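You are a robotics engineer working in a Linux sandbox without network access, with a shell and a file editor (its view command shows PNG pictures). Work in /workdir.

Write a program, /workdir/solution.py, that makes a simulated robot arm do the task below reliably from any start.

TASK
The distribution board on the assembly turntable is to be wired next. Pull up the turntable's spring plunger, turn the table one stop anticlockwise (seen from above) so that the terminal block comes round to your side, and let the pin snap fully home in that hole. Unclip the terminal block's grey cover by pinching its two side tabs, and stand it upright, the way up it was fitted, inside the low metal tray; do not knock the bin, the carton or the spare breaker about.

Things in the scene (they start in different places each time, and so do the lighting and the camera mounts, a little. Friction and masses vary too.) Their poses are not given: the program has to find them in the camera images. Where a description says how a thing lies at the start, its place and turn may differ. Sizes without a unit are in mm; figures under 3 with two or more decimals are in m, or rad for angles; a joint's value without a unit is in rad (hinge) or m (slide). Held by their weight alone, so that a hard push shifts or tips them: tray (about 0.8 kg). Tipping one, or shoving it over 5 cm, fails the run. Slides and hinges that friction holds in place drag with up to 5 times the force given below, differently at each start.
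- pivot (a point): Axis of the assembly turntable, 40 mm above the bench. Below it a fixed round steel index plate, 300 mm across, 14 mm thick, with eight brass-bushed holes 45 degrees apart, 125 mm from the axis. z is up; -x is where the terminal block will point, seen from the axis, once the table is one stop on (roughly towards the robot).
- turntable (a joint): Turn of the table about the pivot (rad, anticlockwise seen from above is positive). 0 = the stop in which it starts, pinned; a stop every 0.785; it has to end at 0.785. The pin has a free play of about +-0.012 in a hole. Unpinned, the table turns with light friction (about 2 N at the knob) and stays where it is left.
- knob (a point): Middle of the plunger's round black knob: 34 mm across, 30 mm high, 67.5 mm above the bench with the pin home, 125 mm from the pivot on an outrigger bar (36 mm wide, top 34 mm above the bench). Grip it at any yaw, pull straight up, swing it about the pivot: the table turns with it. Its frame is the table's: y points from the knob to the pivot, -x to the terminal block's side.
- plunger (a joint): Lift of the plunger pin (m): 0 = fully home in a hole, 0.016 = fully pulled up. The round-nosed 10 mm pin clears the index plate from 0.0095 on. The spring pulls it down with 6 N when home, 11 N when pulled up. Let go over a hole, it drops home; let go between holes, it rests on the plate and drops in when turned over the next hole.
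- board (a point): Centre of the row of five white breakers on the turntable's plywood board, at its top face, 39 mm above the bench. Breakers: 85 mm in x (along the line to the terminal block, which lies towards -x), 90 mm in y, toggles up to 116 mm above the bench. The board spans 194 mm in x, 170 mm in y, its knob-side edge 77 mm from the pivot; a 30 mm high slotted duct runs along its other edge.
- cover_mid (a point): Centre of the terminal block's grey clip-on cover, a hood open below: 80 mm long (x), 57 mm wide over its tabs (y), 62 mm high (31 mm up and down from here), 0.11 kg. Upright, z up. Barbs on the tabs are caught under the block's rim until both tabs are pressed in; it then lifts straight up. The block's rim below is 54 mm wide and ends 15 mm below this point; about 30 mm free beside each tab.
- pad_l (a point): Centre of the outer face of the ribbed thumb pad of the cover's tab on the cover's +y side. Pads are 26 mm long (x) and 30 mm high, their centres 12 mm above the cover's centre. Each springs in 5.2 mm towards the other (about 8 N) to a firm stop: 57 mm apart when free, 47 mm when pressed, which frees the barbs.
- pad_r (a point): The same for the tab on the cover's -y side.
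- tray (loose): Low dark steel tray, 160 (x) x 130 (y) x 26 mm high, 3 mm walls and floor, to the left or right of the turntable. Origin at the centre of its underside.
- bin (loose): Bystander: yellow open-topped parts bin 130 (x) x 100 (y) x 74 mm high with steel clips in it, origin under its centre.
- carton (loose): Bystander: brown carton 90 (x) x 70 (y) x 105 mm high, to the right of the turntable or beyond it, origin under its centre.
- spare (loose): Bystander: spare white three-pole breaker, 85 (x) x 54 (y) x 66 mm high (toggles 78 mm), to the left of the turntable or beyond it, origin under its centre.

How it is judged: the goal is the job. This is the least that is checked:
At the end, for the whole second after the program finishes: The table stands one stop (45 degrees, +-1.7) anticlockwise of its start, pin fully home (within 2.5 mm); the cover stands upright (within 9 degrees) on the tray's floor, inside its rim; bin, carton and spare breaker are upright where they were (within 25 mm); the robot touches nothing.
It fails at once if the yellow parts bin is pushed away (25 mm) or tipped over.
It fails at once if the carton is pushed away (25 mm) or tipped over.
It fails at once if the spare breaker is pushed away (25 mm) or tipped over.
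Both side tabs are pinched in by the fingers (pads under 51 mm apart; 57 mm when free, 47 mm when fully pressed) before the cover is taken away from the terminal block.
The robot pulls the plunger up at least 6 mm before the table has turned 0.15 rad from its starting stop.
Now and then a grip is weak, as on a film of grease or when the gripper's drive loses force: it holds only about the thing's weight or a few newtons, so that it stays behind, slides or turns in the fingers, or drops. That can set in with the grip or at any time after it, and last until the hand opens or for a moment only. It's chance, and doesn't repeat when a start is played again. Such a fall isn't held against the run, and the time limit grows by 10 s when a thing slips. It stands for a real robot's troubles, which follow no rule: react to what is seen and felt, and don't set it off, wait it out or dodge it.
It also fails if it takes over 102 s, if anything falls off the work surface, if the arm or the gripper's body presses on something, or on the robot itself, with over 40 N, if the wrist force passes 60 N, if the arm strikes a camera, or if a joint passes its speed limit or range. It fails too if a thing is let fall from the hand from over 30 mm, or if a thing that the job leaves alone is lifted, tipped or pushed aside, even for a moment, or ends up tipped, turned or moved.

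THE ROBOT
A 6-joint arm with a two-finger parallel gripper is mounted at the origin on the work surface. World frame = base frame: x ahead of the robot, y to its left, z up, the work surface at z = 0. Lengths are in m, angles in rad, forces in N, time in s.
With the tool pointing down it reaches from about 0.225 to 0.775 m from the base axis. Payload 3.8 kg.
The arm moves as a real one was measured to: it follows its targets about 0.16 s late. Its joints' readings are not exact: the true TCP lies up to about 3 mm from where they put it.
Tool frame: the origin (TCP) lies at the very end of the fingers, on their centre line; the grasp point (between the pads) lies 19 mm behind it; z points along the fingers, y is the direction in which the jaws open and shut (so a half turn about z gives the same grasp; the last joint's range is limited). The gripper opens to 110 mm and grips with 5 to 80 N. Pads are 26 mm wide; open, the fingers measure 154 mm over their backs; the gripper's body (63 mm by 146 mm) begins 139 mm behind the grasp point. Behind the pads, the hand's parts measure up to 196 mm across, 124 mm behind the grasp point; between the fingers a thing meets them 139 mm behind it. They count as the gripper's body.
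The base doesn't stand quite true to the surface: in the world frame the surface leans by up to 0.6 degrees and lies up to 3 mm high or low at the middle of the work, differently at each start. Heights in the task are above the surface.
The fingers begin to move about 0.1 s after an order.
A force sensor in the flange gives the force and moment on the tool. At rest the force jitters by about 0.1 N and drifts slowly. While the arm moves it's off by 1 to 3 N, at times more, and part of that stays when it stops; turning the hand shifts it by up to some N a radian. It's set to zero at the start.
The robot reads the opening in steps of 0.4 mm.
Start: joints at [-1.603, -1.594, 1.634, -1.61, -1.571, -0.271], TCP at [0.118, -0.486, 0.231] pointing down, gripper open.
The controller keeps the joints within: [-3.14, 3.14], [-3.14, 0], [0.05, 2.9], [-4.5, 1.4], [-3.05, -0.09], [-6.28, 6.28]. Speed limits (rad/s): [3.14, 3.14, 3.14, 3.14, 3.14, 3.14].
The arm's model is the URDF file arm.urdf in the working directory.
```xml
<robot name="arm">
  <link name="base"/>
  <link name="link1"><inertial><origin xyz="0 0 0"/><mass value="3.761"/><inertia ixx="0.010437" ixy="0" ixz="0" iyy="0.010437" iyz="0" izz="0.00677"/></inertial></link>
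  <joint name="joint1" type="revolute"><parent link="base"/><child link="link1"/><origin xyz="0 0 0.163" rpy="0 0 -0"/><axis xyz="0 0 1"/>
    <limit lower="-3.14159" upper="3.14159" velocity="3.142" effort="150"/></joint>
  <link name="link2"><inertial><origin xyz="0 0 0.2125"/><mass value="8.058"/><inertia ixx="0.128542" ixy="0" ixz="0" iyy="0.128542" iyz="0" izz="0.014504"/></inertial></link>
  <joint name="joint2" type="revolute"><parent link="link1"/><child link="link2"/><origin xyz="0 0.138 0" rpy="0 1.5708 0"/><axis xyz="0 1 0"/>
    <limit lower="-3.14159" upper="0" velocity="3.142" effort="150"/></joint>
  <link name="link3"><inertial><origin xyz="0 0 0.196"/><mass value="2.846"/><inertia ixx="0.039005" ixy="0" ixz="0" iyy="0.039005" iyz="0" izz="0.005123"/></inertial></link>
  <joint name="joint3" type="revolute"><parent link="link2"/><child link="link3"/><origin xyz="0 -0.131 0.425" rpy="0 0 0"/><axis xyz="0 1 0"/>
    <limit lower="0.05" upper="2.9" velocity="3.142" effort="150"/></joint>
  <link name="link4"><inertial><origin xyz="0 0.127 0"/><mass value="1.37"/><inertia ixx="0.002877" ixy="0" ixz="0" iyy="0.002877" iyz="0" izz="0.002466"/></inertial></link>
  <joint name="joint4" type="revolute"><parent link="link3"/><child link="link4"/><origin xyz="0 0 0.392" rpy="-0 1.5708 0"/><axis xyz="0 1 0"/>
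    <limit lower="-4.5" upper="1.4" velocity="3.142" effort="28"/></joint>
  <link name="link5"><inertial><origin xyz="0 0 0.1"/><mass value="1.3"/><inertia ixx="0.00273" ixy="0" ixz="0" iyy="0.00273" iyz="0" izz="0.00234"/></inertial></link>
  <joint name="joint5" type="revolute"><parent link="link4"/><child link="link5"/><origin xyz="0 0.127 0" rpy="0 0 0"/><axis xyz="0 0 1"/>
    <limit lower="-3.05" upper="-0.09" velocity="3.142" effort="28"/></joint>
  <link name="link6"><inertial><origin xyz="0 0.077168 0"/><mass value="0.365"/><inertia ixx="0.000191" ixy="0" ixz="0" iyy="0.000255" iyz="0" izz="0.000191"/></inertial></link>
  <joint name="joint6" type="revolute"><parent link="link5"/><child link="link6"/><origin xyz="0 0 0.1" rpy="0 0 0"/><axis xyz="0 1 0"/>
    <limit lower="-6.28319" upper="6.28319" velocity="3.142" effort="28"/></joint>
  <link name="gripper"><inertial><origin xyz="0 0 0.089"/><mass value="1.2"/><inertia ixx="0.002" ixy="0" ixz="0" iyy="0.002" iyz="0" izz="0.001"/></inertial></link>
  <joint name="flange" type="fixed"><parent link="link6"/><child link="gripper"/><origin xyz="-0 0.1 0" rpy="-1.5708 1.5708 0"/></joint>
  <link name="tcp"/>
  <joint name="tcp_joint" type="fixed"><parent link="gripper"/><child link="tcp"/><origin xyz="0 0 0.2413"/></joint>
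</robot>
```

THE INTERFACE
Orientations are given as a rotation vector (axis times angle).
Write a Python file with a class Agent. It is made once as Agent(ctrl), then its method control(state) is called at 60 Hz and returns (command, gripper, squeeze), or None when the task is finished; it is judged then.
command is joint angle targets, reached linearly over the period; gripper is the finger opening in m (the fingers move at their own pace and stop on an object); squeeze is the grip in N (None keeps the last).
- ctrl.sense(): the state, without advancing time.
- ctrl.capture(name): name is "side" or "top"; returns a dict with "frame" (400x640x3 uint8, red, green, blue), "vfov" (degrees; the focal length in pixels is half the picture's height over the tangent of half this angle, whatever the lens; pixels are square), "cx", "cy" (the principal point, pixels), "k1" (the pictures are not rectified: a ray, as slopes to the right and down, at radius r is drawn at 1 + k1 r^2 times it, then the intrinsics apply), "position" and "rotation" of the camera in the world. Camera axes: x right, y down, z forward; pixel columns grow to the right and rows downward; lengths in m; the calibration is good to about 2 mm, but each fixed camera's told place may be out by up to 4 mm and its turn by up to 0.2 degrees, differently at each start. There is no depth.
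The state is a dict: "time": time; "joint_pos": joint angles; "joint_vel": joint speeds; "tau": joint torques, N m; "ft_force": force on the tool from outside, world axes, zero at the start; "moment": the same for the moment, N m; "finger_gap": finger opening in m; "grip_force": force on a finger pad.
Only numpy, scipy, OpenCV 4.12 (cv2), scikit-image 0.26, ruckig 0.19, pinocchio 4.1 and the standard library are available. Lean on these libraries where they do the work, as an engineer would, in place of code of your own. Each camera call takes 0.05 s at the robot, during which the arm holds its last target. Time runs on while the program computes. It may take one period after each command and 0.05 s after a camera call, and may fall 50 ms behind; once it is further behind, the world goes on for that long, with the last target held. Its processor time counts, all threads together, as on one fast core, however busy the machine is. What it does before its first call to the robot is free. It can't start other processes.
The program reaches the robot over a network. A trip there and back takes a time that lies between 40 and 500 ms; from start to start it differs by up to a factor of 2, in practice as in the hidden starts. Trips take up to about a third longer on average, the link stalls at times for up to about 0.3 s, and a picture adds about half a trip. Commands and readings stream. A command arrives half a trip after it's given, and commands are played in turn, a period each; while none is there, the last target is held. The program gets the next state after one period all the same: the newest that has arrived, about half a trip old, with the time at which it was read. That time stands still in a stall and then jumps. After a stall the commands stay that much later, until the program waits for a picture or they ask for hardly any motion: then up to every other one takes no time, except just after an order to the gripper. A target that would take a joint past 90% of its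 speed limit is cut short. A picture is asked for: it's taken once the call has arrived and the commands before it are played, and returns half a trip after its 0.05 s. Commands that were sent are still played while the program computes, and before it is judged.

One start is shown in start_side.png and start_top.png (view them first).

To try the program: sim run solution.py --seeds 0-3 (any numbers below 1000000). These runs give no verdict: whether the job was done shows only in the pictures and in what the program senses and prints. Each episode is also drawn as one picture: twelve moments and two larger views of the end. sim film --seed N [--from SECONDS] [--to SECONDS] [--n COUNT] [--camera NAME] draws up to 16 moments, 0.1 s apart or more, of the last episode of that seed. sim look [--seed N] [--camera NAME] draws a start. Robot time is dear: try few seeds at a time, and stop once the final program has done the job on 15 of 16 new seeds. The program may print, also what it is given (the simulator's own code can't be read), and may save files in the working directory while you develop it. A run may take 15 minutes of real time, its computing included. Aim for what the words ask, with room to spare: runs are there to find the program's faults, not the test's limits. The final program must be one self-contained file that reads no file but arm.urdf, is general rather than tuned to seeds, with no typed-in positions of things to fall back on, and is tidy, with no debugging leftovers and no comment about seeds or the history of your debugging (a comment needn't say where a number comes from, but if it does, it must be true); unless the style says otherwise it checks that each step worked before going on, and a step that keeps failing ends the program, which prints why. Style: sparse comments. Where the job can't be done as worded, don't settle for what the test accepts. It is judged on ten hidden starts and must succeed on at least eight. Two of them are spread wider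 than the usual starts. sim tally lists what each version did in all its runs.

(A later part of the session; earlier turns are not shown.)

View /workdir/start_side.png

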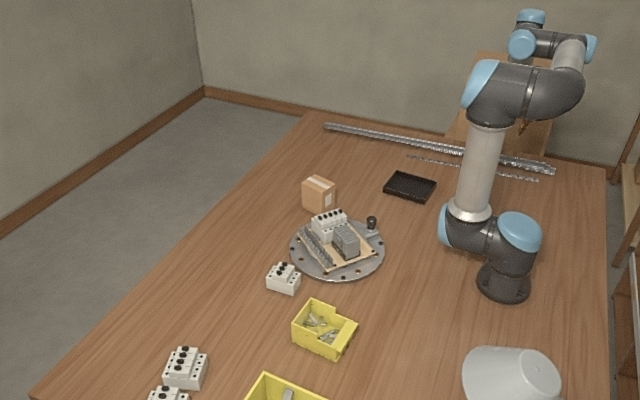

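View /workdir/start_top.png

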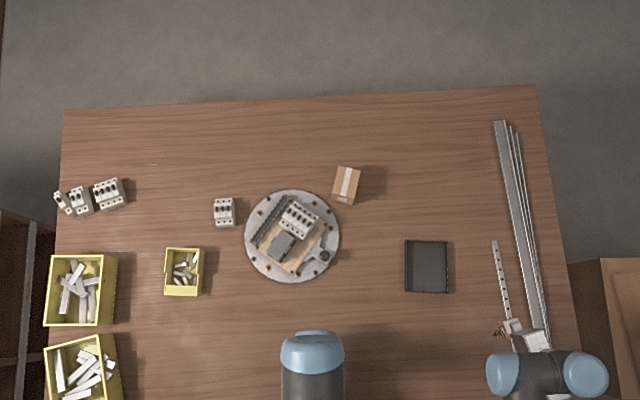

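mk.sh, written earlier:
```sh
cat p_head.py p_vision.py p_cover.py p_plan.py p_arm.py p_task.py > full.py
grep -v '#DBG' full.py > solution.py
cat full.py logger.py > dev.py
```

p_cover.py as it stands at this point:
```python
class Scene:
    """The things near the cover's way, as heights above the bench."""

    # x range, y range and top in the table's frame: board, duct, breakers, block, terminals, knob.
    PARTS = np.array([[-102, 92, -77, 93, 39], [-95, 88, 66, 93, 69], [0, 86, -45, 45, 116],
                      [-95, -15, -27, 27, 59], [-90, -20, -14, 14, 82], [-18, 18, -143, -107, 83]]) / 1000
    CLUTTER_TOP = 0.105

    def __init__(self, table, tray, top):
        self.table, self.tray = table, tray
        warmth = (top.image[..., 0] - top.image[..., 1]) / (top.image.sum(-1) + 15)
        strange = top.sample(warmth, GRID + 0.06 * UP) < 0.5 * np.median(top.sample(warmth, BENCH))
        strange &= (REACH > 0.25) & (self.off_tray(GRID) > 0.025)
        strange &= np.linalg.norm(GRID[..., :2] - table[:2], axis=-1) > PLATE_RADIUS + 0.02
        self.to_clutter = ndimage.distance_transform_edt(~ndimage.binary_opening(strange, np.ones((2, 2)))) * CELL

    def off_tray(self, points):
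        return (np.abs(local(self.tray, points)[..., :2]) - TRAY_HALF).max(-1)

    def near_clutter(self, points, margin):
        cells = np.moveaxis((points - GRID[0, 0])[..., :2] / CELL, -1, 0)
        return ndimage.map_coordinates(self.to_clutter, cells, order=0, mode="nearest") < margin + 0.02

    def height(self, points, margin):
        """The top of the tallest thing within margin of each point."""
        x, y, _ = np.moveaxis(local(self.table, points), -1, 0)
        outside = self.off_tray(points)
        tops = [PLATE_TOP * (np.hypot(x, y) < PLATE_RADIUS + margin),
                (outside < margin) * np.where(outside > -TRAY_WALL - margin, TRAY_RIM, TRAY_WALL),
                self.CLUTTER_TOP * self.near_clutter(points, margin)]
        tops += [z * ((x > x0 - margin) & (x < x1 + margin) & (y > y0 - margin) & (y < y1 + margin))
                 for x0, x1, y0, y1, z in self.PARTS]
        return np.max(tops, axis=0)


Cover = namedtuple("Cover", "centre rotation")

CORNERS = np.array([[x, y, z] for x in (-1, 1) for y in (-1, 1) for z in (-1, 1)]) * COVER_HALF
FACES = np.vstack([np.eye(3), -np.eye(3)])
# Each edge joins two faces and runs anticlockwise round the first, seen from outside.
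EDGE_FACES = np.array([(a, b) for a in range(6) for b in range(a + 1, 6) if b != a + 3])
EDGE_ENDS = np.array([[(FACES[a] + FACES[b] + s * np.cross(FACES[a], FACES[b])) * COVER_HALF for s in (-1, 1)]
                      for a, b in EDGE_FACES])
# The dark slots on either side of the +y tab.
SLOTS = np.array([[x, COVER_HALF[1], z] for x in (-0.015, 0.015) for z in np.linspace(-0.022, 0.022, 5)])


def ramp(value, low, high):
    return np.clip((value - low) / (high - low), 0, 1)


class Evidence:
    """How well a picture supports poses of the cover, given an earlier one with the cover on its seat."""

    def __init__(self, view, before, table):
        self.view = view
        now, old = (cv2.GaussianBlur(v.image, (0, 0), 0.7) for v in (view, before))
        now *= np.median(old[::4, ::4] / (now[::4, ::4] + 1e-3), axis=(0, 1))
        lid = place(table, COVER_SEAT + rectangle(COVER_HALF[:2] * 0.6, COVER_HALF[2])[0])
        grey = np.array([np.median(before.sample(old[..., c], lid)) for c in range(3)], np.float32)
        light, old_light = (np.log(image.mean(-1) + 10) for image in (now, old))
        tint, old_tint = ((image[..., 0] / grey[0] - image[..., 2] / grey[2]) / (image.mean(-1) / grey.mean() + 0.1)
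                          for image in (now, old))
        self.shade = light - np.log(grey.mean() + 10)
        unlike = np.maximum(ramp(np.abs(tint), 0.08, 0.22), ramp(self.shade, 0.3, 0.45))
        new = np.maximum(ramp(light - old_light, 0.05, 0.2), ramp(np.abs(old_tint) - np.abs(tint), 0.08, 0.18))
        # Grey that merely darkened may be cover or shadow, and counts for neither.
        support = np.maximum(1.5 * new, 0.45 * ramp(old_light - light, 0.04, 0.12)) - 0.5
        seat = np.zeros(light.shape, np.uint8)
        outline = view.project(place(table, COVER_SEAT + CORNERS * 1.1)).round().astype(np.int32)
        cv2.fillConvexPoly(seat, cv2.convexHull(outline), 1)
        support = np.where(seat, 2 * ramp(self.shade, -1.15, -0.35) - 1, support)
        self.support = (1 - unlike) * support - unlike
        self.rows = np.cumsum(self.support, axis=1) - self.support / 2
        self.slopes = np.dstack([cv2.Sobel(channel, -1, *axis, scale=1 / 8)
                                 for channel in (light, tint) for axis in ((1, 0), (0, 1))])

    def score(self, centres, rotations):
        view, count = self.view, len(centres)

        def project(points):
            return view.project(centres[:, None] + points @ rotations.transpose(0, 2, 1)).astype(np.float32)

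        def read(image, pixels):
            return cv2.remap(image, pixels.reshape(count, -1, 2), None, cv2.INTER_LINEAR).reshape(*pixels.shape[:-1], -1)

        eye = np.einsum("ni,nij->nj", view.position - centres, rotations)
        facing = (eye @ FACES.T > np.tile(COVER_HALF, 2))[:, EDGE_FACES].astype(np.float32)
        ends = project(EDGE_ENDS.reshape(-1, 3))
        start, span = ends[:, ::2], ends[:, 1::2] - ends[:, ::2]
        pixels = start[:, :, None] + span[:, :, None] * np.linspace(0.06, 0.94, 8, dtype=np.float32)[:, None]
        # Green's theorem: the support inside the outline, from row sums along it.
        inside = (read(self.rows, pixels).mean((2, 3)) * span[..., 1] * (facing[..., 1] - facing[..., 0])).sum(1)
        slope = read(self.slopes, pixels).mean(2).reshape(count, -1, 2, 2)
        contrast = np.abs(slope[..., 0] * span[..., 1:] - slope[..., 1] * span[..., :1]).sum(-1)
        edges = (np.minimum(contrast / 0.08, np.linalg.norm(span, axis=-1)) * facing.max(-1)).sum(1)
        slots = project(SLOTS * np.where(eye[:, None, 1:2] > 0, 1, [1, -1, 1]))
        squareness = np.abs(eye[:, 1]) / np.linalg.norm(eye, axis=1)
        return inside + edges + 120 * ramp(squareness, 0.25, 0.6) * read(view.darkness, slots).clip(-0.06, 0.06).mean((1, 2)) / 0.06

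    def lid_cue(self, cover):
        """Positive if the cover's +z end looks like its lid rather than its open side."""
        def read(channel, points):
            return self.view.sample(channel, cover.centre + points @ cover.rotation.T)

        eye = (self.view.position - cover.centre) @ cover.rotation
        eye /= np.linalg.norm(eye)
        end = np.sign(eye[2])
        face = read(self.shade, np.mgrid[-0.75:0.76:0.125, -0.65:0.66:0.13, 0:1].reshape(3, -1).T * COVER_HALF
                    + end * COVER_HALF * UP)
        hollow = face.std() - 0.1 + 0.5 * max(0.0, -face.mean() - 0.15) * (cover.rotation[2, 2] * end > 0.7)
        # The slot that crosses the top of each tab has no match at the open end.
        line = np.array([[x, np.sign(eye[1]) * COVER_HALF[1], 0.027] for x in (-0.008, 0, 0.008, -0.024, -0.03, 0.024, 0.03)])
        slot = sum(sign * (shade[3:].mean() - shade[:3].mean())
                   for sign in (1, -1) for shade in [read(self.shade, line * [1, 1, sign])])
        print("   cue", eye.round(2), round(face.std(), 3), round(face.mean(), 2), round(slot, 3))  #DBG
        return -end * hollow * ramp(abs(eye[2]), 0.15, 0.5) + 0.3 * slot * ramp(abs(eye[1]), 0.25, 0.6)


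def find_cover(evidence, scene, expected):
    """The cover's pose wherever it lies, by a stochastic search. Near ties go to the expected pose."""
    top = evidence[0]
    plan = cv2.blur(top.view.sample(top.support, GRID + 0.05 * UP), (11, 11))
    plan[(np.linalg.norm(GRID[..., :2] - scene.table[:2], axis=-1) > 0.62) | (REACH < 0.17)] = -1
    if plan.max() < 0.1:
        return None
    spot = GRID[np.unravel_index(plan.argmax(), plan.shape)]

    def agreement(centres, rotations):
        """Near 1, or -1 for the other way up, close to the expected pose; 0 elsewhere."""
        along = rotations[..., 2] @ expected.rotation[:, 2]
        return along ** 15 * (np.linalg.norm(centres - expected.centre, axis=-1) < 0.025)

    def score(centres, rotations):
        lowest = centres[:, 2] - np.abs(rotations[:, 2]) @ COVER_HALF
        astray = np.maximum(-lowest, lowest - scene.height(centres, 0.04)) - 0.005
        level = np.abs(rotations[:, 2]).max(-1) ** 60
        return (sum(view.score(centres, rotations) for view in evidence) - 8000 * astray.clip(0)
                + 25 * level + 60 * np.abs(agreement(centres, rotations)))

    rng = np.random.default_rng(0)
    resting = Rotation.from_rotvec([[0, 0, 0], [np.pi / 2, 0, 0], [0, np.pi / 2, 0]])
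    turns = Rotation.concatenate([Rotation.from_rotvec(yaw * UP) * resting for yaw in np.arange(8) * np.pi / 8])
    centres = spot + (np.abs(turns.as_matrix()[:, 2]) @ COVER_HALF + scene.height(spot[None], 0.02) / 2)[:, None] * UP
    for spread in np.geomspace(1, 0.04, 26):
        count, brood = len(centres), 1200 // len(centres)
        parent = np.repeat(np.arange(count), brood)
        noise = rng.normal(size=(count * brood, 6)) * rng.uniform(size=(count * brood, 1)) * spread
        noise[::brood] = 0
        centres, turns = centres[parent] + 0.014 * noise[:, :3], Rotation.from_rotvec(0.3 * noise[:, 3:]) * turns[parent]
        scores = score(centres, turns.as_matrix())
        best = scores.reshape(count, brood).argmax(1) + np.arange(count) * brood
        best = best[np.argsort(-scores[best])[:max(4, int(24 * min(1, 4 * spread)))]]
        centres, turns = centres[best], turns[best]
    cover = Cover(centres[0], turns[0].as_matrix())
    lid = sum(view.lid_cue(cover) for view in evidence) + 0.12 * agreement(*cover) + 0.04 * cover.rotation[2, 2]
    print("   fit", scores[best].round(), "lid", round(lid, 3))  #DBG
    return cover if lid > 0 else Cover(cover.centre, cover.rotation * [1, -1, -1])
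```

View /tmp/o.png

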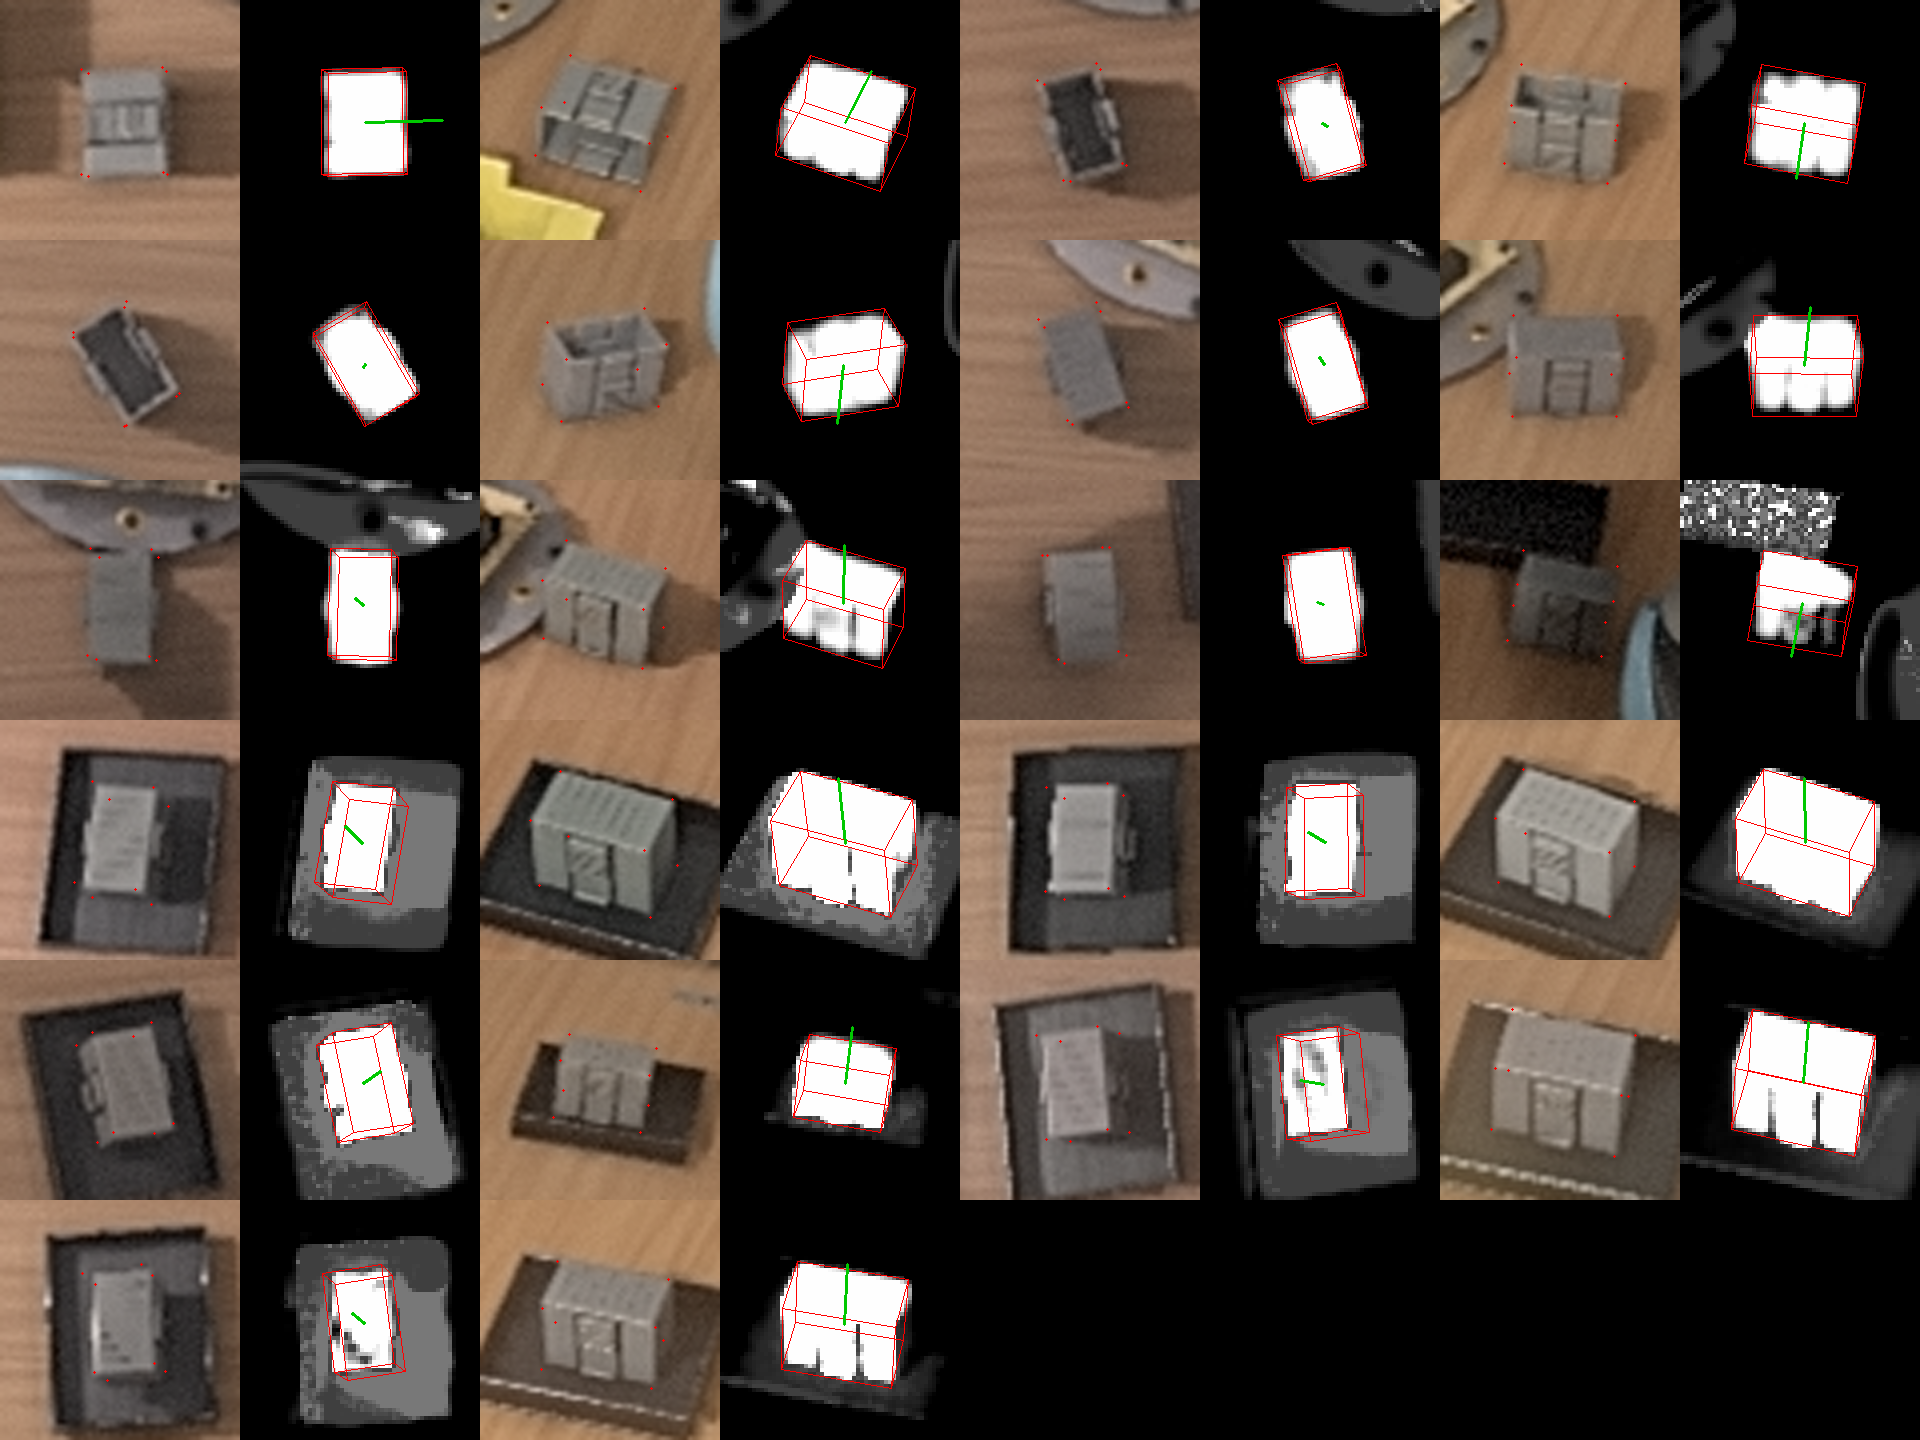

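```bash
cd /workdir; python - <<'E'
s=open('p_cover.py').read()
a=s.index("        face = read(self.shade"); b=s.index("        # The slot that")
s=s[:a]+'''        face = read(self.shade, (np.mgrid[-6:7, -5:6, 0:1].reshape(3, -1).T / 8 + end * UP) * COVER_HALF)
        if abs(eye[2]) > 0.9:
            # Seen squarely, the open side is a light rim round a dark inside.
            rim = [read(self.shade, rectangle(COVER_HALF[:2] - inset, end * COVER_HALF[2])[0]) for inset in (0, 0.002, 0.004)]
            hollow = np.max(rim, axis=0).mean() - face.mean() - 0.18
        else:
            hollow = np.clip(face.std() - 0.07, -0.05, 0.05)
'''+s[b:]
s=s.replace("round(face.mean(), 2)","round(hollow, 2)").replace("0.3 * slot * ramp","0.3 * np.clip(slot, -0.1, 0.1) * ramp")
open('p_cover.py','w').write(s)
E
sh mk.sh; python t2.py sets/a/r{7210,22979,25939,54239,46244,36481,53653,18776,41735,18968,62374}.pkl
cat > drop_a.py <<'E'

def DROP(rng,s):
    d=[.012,.0,.05,.075,.10,.135,-.13,-.06][int(np.argmin(abs(np.array([.6378,.4852,.6649,.6135,.5682,.5262,.5393,.6185])-s.seen[0])))]
    return d if d>=0 else np.linalg.norm(np.r_[s.tray[:2],.1]-s.arm.position)+d
E
cat full.py drop_a.py inject.py logger.py > dev_drop.py; sim run dev_drop.py --seeds 0-7 | grep -v -E "probe|walls|pull|first|end \[" | tee /tmp/out.txt
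```

```text
   cue [ 0.05  0.99 -0.09] 0.121 0.05 -0.079
   cue [0.17 0.68 0.71] 0.111 0.04 -0.095
   fit [1490. 1489. 1489. 1488.] lid -0.092
sets/a/r7210.pkl [ 4.  0. -7.  1.] [0.401 0.154 0.031] [-0.05 -1.   -0.02] 0.06 0.53 [-0.092  0.473]
   cue [0.06 0.06 1.  ] 0.111 0.43 0.165
   cue [ 0.03 -0.72  0.69] 0.144 0.05 0.023
   fit [1155. 1154. 1154. 1154.] lid -0.431
sets/a/r22979.pkl [ 6. -1.  4.  2.] [0.424 0.081 0.029] [-0.07 -0.03 -1.  ] 0.06 0.52 [-0.124  0.387]
   cue [ 0.03 -0.04  1.  ] 0.102 0.26 -0.005
   cue [-0.31 -0.72  0.62] 0.118 0.05 -0.001
   fit [1179. 1179. 1179. 1178.] lid -0.27
sets/a/r25939.pkl [ 0. -6.  0. -6.] [ 0.288 -0.046  0.027] [ 0.02  0.   -1.  ] 0.06 0.54 [-0.195 -0.454]
   cue [-0.1  -0.03  1.  ] 0.015 -0.15 0.02
   cue [0.09 0.72 0.69] 0.015 -0.05 -0.017
   fit [1152. 1151. 1151. 1151.] lid 0.239
sets/a/r54239.pkl [-4. -3. -4.  1.] [0.378 0.015 0.033] [-0.01 -0.04  1.  ] 0.05 0.54 [-0.011 -0.282]
   cue [0.08 0.1  0.99] 0.031 -0.18 0.076
   cue [ 0.25 -0.67  0.7 ] 0.02 -0.05 0.108
   fit [1219. 1218. 1218. 1218.] lid 0.304
sets/a/r46244.pkl [-2. -1. -1. -1.] [0.339 0.039 0.029] [0.02 0.06 1.  ] 0.06 0.52 [-0.014  0.437]
   cue [0.03 0.08 1.  ] 0.09 -0.2 0.079
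   cue [0.02 0.78 0.63] 0.097 0.03 0.054
   fit [983. 982. 978. 975.] lid 0.234
sets/a/r36481.pkl [-1. -4.  2. -8.] [ 0.294 -0.244  0.033] [ 0.02 -0.06  1.  ] 0.06 0.53 [-0.078  0.144]
   cue [0.18 0.23 0.96] 0.037 -0.25 0.084
   cue [ 0.32 -0.61  0.73] 0.024 -0.05 0.41
   fit [1711. 1710. 1710. 1707.] lid 0.362
sets/a/r53653.pkl [-1. -3.  1. -5.] [0.454 0.362 0.038] [ 0.04 -0.02  1.  ] 0.05 0.47 [0.002 0.006]
   cue [0.13 0.21 0.97] 0.042 -0.25 0.217
   cue [ 0.26 -0.62  0.74] 0.014 -0.05 0.371
   fit [1781. 1780. 1779. 1739.] lid 0.373
sets/a/r18776.pkl [ 0. -3. -3. -7.] [0.45  0.339 0.038] [ 0.02 -0.    1.  ] 0.04 0.47 [0.003 0.005]
   cue [-0.11  0.24  0.97] 0.028 -0.2 0.154
   cue [-0.08  0.84  0.54] 0.02 -0.05 0.226
   fit [1292. 1287. 1286. 1203.] lid 0.315
sets/a/r41735.pkl [ 5. -1. -3. 14.] [ 0.46  -0.352  0.032] [-0.01  0.01  1.  ] 0.05 0.51 [0.006 0.003]
   cue [0.1  0.27 0.96] 0.03 -0.16 0.014
   cue [ 0.09 -0.6   0.8 ] 0.012 -0.05 0.17
   fit [1633. 1633. 1633. 1633.] lid 0.281
sets/a/r18968.pkl [-1. -1. -5.  5.] [0.4   0.404 0.04 ] [-0.02  0.03  1.  ] 0.05 0.5 [0.005 0.002]
   cue [-0.14 -0.13  0.98] 0.059 -0.21 0.185
   cue [-0.12  0.68  0.72] 0.028 -0.04 0.289
   fit [1376. 1376. 1373. 1372.] lid 0.318
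sets/a/r62374.pkl [-7. -2. -1. -1.] [0.526 0.262 0.032] [ 0.06 -0.    1.  ] 0.05 0.46 [0.007 0.005]
seed 0: ran (66.43 s, 1.77 s of it while the program computed)
  peaks (forces smoothed over 0.04 s; joint_speed as a share of its limit): {'wrist_N': 33.43, 'joint_speed': 0.56}
  printed:
     22.8 s  table at 44.2 degrees, pin home
     22.8 s  grasp [ 0.     0.    -0.002] [-0. -0. -1.] 0.07
     28.4 s  pinch 0.044274999999999995
     30.1 s  carry at 0.10
    inject at 0.012
     31.4 s  the cover slipped out of the fingers
       cue [-0.04  1.    0.09] 0.142 0.05 0.149
       cue [-0.32  0.67 -0.67] 0.121 0.05 -0.019
       fit [1421. 1420. 1420. 1419.] lid 0.072
     33.9 s  cover [0.398 0.155 0.031] [-0.21 -0.98 -0.04] off 0.427 [-0.184  0.135 -0.043]
     33.9 s  the cover does not stand in the tray yet
     33.9 s  grasp [ 0.    -0.008  0.002] [ 0.   -0.71 -0.71] 0.104
     45.7 s  pinch 0.07930999999999999
     47.4 s  carry at 0.10
     59.5 s  touch [ 0.     -0.0001  0.0003] gap 0.079695
       cue [-0.19  0.17  0.97] 0.025 -0.18 0.216
       cue [-0.34  0.77  0.54] 0.019 -0.05 0.32
       fit [1346. 1345. 1344. 1344.] lid 0.422
     63.2 s  cover [ 0.492 -0.316  0.027] [ 0.01 -0.01  1.  ] off -0.037 [ 0.003  0.002 -0.007]
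     63.2 s  done
    /workdir/data/r7210.pkl
seed 1: ran (75.12 s, 1.56 s of it while the program computed)
  peaks (forces smoothed over 0.04 s; joint_speed as a share of its limit): {'wrist_N': 34.15, 'joint_speed': 0.52}
  printed:
     29.7 s  table at 44.4 degrees, pin home
     29.7 s  grasp [ 0.     0.    -0.002] [-0. -0. -1.] 0.07
     35.7 s  pinch 0.044274999999999995
     37.4 s  carry at 0.10
    inject at 0.0
     38.5 s  the cover slipped out of the fingers
       cue [0.08 0.99 0.07] 0.064 -0.01 -0.013
       cue [0.24 0.61 0.76] 0.064 -0.01 0.003
       fit [1150. 1150. 1149. 1149.] lid 0.003
     40.9 s  cover [ 0.481 -0.13   0.027] [0.08 1.   0.01] off 0.490 [ 0.042 -0.212 -0.047]
     40.9 s  the cover does not stand in the tray yet
     40.9 s  grasp [0.    0.001 0.011] [ 0.   -0.71 -0.71] 0.104
     53.0 s  pinch 0.07930999999999999
     54.7 s  carry at 0.10
     67.0 s  touch [0.0001 0.0001 0.0096] gap 0.078925
       cue [-0.09 -0.22  0.97] 0.028 -0.2 0.166
       cue [-0.22  0.64  0.73] 0.031 -0.04 0.264
       fit [1371. 1370. 1367. 1357.] lid 0.422
     71.8 s  cover [0.337 0.397 0.039] [ 0.04 -0.04  1.  ] off -0.035 [0.003 0.001 0.005]
     71.8 s  done
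    /workdir/data/r85676.pkl
seed 2: ran (70.87 s, 1.78 s of it while the program computed)
  peaks (forces smoothed over 0.04 s; joint_speed as a share of its limit): {'wrist_N': 33.12, 'joint_speed': 0.42}
  printed:
     26.5 s  table at 44.3 degrees, pin home
     26.5 s  grasp [ 0.     0.    -0.002] [-0. -0. -1.] 0.07
     32.9 s  pinch 0.044274999999999995
     34.6 s  carry at 0.10
    inject at 0.05
     36.1 s  the cover slipped out of the fingers
       cue [-0.06 -0.03  1.  ] 0.142 0.45 0.078
       cue [0.03 0.73 0.68] 0.126 0.05 0.011
       fit [1123. 1122. 1116. 1116.] lid -0.46
     38.6 s  cover [0.412 0.082 0.03 ] [ 0.07  0.01 -1.  ] off 0.359 [-0.195  0.053 -0.044]
     38.6 s  the cover does not stand in the tray yet
     38.6 s  grasp [0.002 0.    0.008] [-0.71 -0.    0.71] 0.088
     50.9 s  pinch 0.04543
     52.6 s  carry at 0.10
     63.6 s  touch [ 0.0001 -0.0001  0.0057] gap 0.045814999999999995
       cue [-0.92 -0.31  0.23] 0.153 0.05 -0.219
       cue [-0.43 -0.84  0.32] 0.35 0.05 -0.034
       fit [1098. 1097. 1097. 1092.] lid -0.157
     67.2 s  cover [ 0.542 -0.301  0.04 ] [ 1.   -0.07 -0.03] off -0.029 [ 0.     0.004 -0.003]
     67.2 s  the cover does not stand in the tray yet
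     67.2 s  grasp [-0.002  0.     0.011] [ 0.81  0.   -0.59] 0.07
     67.2 s  giving up: the arm cannot reach [ 0.555 -0.345  0.157]
    /workdir/data/r22979.pkl
seed 3: ran (73.42 s, 1.63 s of it while the program computed)
  peaks (forces smoothed over 0.04 s; joint_speed as a share of its limit): {'wrist_N': 34.22, 'joint_speed': 0.52}
  printed:
     27.3 s  table at 44.2 degrees, pin home
     27.3 s  grasp [ 0.     0.    -0.002] [-0. -0. -1.] 0.07
     33.4 s  pinch 0.044274999999999995
     35.1 s  carry at 0.10
    inject at 0.075
     36.7 s  the cover slipped out of the fingers
       cue [-0.04 -0.03  1.  ] 0.103 0.31 0.002
       cue [0.32 0.66 0.68] 0.145 0.05 -0.075
       fit [1121. 1121. 1121. 1120.] lid -0.338
     39.2 s  cover [ 0.317 -0.033  0.028] [ 0.03 -0.07 -1.  ] off 0.383 [-0.242 -0.04  -0.046]
     39.2 s  the cover does not stand in the tray yet
     39.2 s  grasp [0.007 0.    0.004] [-0.59 -0.    0.81] 0.088
     51.2 s  pinch 0.045814999999999995
     52.9 s  carry at 0.10
     65.0 s  touch [ 0.0001 -0.      0.0022] gap 0.0462
       cue [-0.96 -0.21 -0.21] 0.189 0.05 -0.089
       cue [-0.72  0.66 -0.2 ] 0.335 0.05 0.093
       fit [1513. 1512. 1511. 1505.] lid 0.163
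     69.9 s  cover [0.488 0.415 0.044] [ 0.98  0.2  -0.01] off -0.040 [0.005 0.002 0.001]
     69.9 s  the cover does not stand in the tray yet
     69.9 s  grasp [0.01  0.    0.003] [ 0.81  0.   -0.59] 0.07
     69.9 s  giving up: the arm cannot reach [0.553 0.372 0.153]
    /workdir/data/r25939.pkl
seed 4: ran (66.49 s, 1.64 s of it while the program computed)
  peaks (forces smoothed over 0.04 s; joint_speed as a share of its limit): {'wrist_N': 34.25, 'joint_speed': 0.55}
  printed:
     23.3 s  table at 44.2 degrees, pin home
     23.3 s  grasp [ 0.     0.    -0.002] [-0. -0. -1.] 0.07
     28.9 s  pinch 0.044274999999999995
     30.5 s  carry at 0.10
    inject at 0.1
     32.3 s  the cover slipped out of the fingers
       cue [-0.05 -0.05  1.  ] 0.014 -0.15 0.044
       cue [0.14 0.7  0.7 ] 0.019 -0.05 -0.117
       fit [1177. 1177. 1176. 1176.] lid 0.212
     34.8 s  cover [0.376 0.015 0.031] [-0.05  0.05  1.  ] off 0.260 [-0.144  0.061 -0.043]
     34.8 s  the cover does not stand in the tray yet
     34.8 s  grasp [ 0.     0.    -0.002] [-0. -0. -1.] 0.088
     46.5 s  pinch 0.045044999999999995
     48.2 s  carry at 0.10
     58.8 s  touch [0.     0.0001 0.0008] gap 0.04543
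       cue [-0.05 -0.21  0.98] 0.056 -0.19 0.248
       cue [-0.15  0.63  0.76] 0.019 -0.05 0.429
       fit [1654. 1654. 1647. 1646.] lid 0.43
     63.3 s  cover [0.394 0.304 0.039] [-0.05  0.01  1.  ] off -0.033 [0.001 0.005 0.005]
     63.3 s  done
    /workdir/data/r54239.pkl
seed 5: ran (67.71 s, 1.58 s of it while the program computed)
  peaks (forces smoothed over 0.04 s; joint_speed as a share of its limit): {'wrist_N': 34.39, 'joint_speed': 0.51}
  printed:
     24.6 s  table at 44.5 degrees, pin home
     24.6 s  grasp [ 0.     0.    -0.002] [-0. -0. -1.] 0.07
     30.2 s  pinch 0.044274999999999995
     31.8 s  carry at 0.10
    inject at 0.135
     33.8 s  the cover slipped out of the fingers
       cue [-0.03  0.1   0.99] 0.036 -0.2 0.124
       cue [ 0.11 -0.68  0.72] 0.023 -0.05 0.171
       fit [1280. 1280. 1280. 1279.] lid 0.318
     36.0 s  cover [0.336 0.034 0.031] [-0.08  0.08  0.99] off 0.397 [-0.139  0.018 -0.043]
     36.0 s  the cover does not stand in the tray yet
     36.0 s  grasp [ 0.     0.    -0.002] [-0. -0. -1.] 0.088
     47.5 s  pinch 0.0462
     49.2 s  carry at 0.10
     61.3 s  touch [-0.     -0.0002 -0.0006] gap 0.04697
       cue [-0.07  0.37  0.93] 0.022 -0.17 0.224
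       cue [-0.16  0.89  0.43] 0.019 -0.05 0.216
       fit [1414. 1410. 1408. 1383.] lid 0.397
     64.6 s  cover [ 0.351 -0.393  0.029] [ 0.   -0.13  0.99] off -0.026 [-0.006  0.005 -0.005]
     64.6 s  done
    /workdir/data/r46244.pkl
seed 6: ran (66.64 s, 1.47 s of it while the program computed)
  peaks (forces smoothed over 0.04 s; joint_speed as a share of its limit): {'wrist_N': 34.33, 'joint_speed': 0.51}
  printed:
     24.4 s  table at 44.2 degrees, pin home
     24.4 s  grasp [ 0.     0.    -0.002] [-0. -0. -1.] 0.07
     29.9 s  pinch 0.044274999999999995
     31.6 s  carry at 0.10
    inject at 0.23496515067564488
     34.7 s  the cover slipped out of the fingers
       cue [0.05 0.1  0.99] 0.11 -0.2 0.107
       cue [0.02 0.8  0.6 ] 0.147 0.05 0.172
       fit [944. 943. 935. 920.] lid 0.218
     36.6 s  cover [ 0.29  -0.168  0.03 ] [-0.04 -0.01  1.  ] off 0.186 [-0.195 -0.128 -0.044]
     36.6 s  the cover does not stand in the tray yet
     36.6 s  grasp [ 0.     0.    -0.002] [-0. -0. -1.] 0.088
     47.8 s  pinch 0.045814999999999995
     49.6 s  carry at 0.10
     60.1 s  touch [-0.     -0.0001 -0.0009] gap 0.0462
       cue [-0.06  0.28  0.96] 0.038 -0.16 0.13
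       cue [-0.12  0.86  0.49] 0.054 -0.02 0.373
       fit [1383. 1382. 1381. 1380.] lid 0.368
     63.5 s  cover [ 0.371 -0.385  0.03 ] [ 0.01 -0.05  1.  ] off -0.035 [-0.002 -0.    -0.004]
     63.5 s  done
    /workdir/data/r36481.pkl
seed 7: ran (70.25 s, 1.61 s of it while the program computed)
  peaks (forces smoothed over 0.04 s; joint_speed as a share of its limit): {'wrist_N': 33.58, 'joint_speed': 0.48}
  printed:
     24.8 s  table at 44.3 degrees, pin home
     24.8 s  grasp [ 0.     0.    -0.002] [-0. -0. -1.] 0.07
     30.6 s  pinch 0.044274999999999995
     32.2 s  carry at 0.10
    inject at 0.2445692965404651
     35.8 s  the cover slipped out of the fingers
       cue [-0.05  0.99  0.15] 0.145 0.05 0.116
       cue [-0.38  0.7  -0.6 ] 0.112 0.04 -0.01
       fit [1383. 1383. 1381. 1353.] lid 0.068
     39.0 s  cover [0.414 0.225 0.027] [-0.26 -0.97 -0.03] off 0.111 [-0.152  0.146 -0.047]
     39.0 s  the cover does not stand in the tray yet
     39.0 s  grasp [ 0.    -0.004  0.006] [ 0.   -0.71 -0.71] 0.104
     50.9 s  pinch 0.078925
     52.5 s  carry at 0.10
     62.4 s  touch [ 0.0001 -0.0001  0.0048] gap 0.07930999999999999
       cue [0.17 0.23 0.96] 0.035 -0.28 0.077
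       cue [ 0.32 -0.6   0.73] 0.025 -0.04 0.43
       fit [1819. 1819. 1818. 1818.] lid 0.515
     67.1 s  cover [0.452 0.368 0.038] [ 0.03 -0.02  1.  ] off -0.030 [-0.     0.009  0.004]
     67.1 s  done
    /workdir/data/r53653.pkl
seed 0 drawn, picture: /workdir/pics/film_41_0.png
seed 1 drawn, picture: /workdir/pics/film_41_1.png
seed 2 drawn, picture: /workdir/pics/film_41_2.png
seed 3 drawn, picture: /workdir/pics/film_41_3.png
seed 4 drawn, picture: /workdir/pics/film_41_4.png
seed 5 drawn, picture: /workdir/pics/film_41_5.png
seed 6 drawn, picture: /workdir/pics/film_41_6.png
seed 7 drawn, picture: /workdir/pics/film_41_7.png
8 run
```

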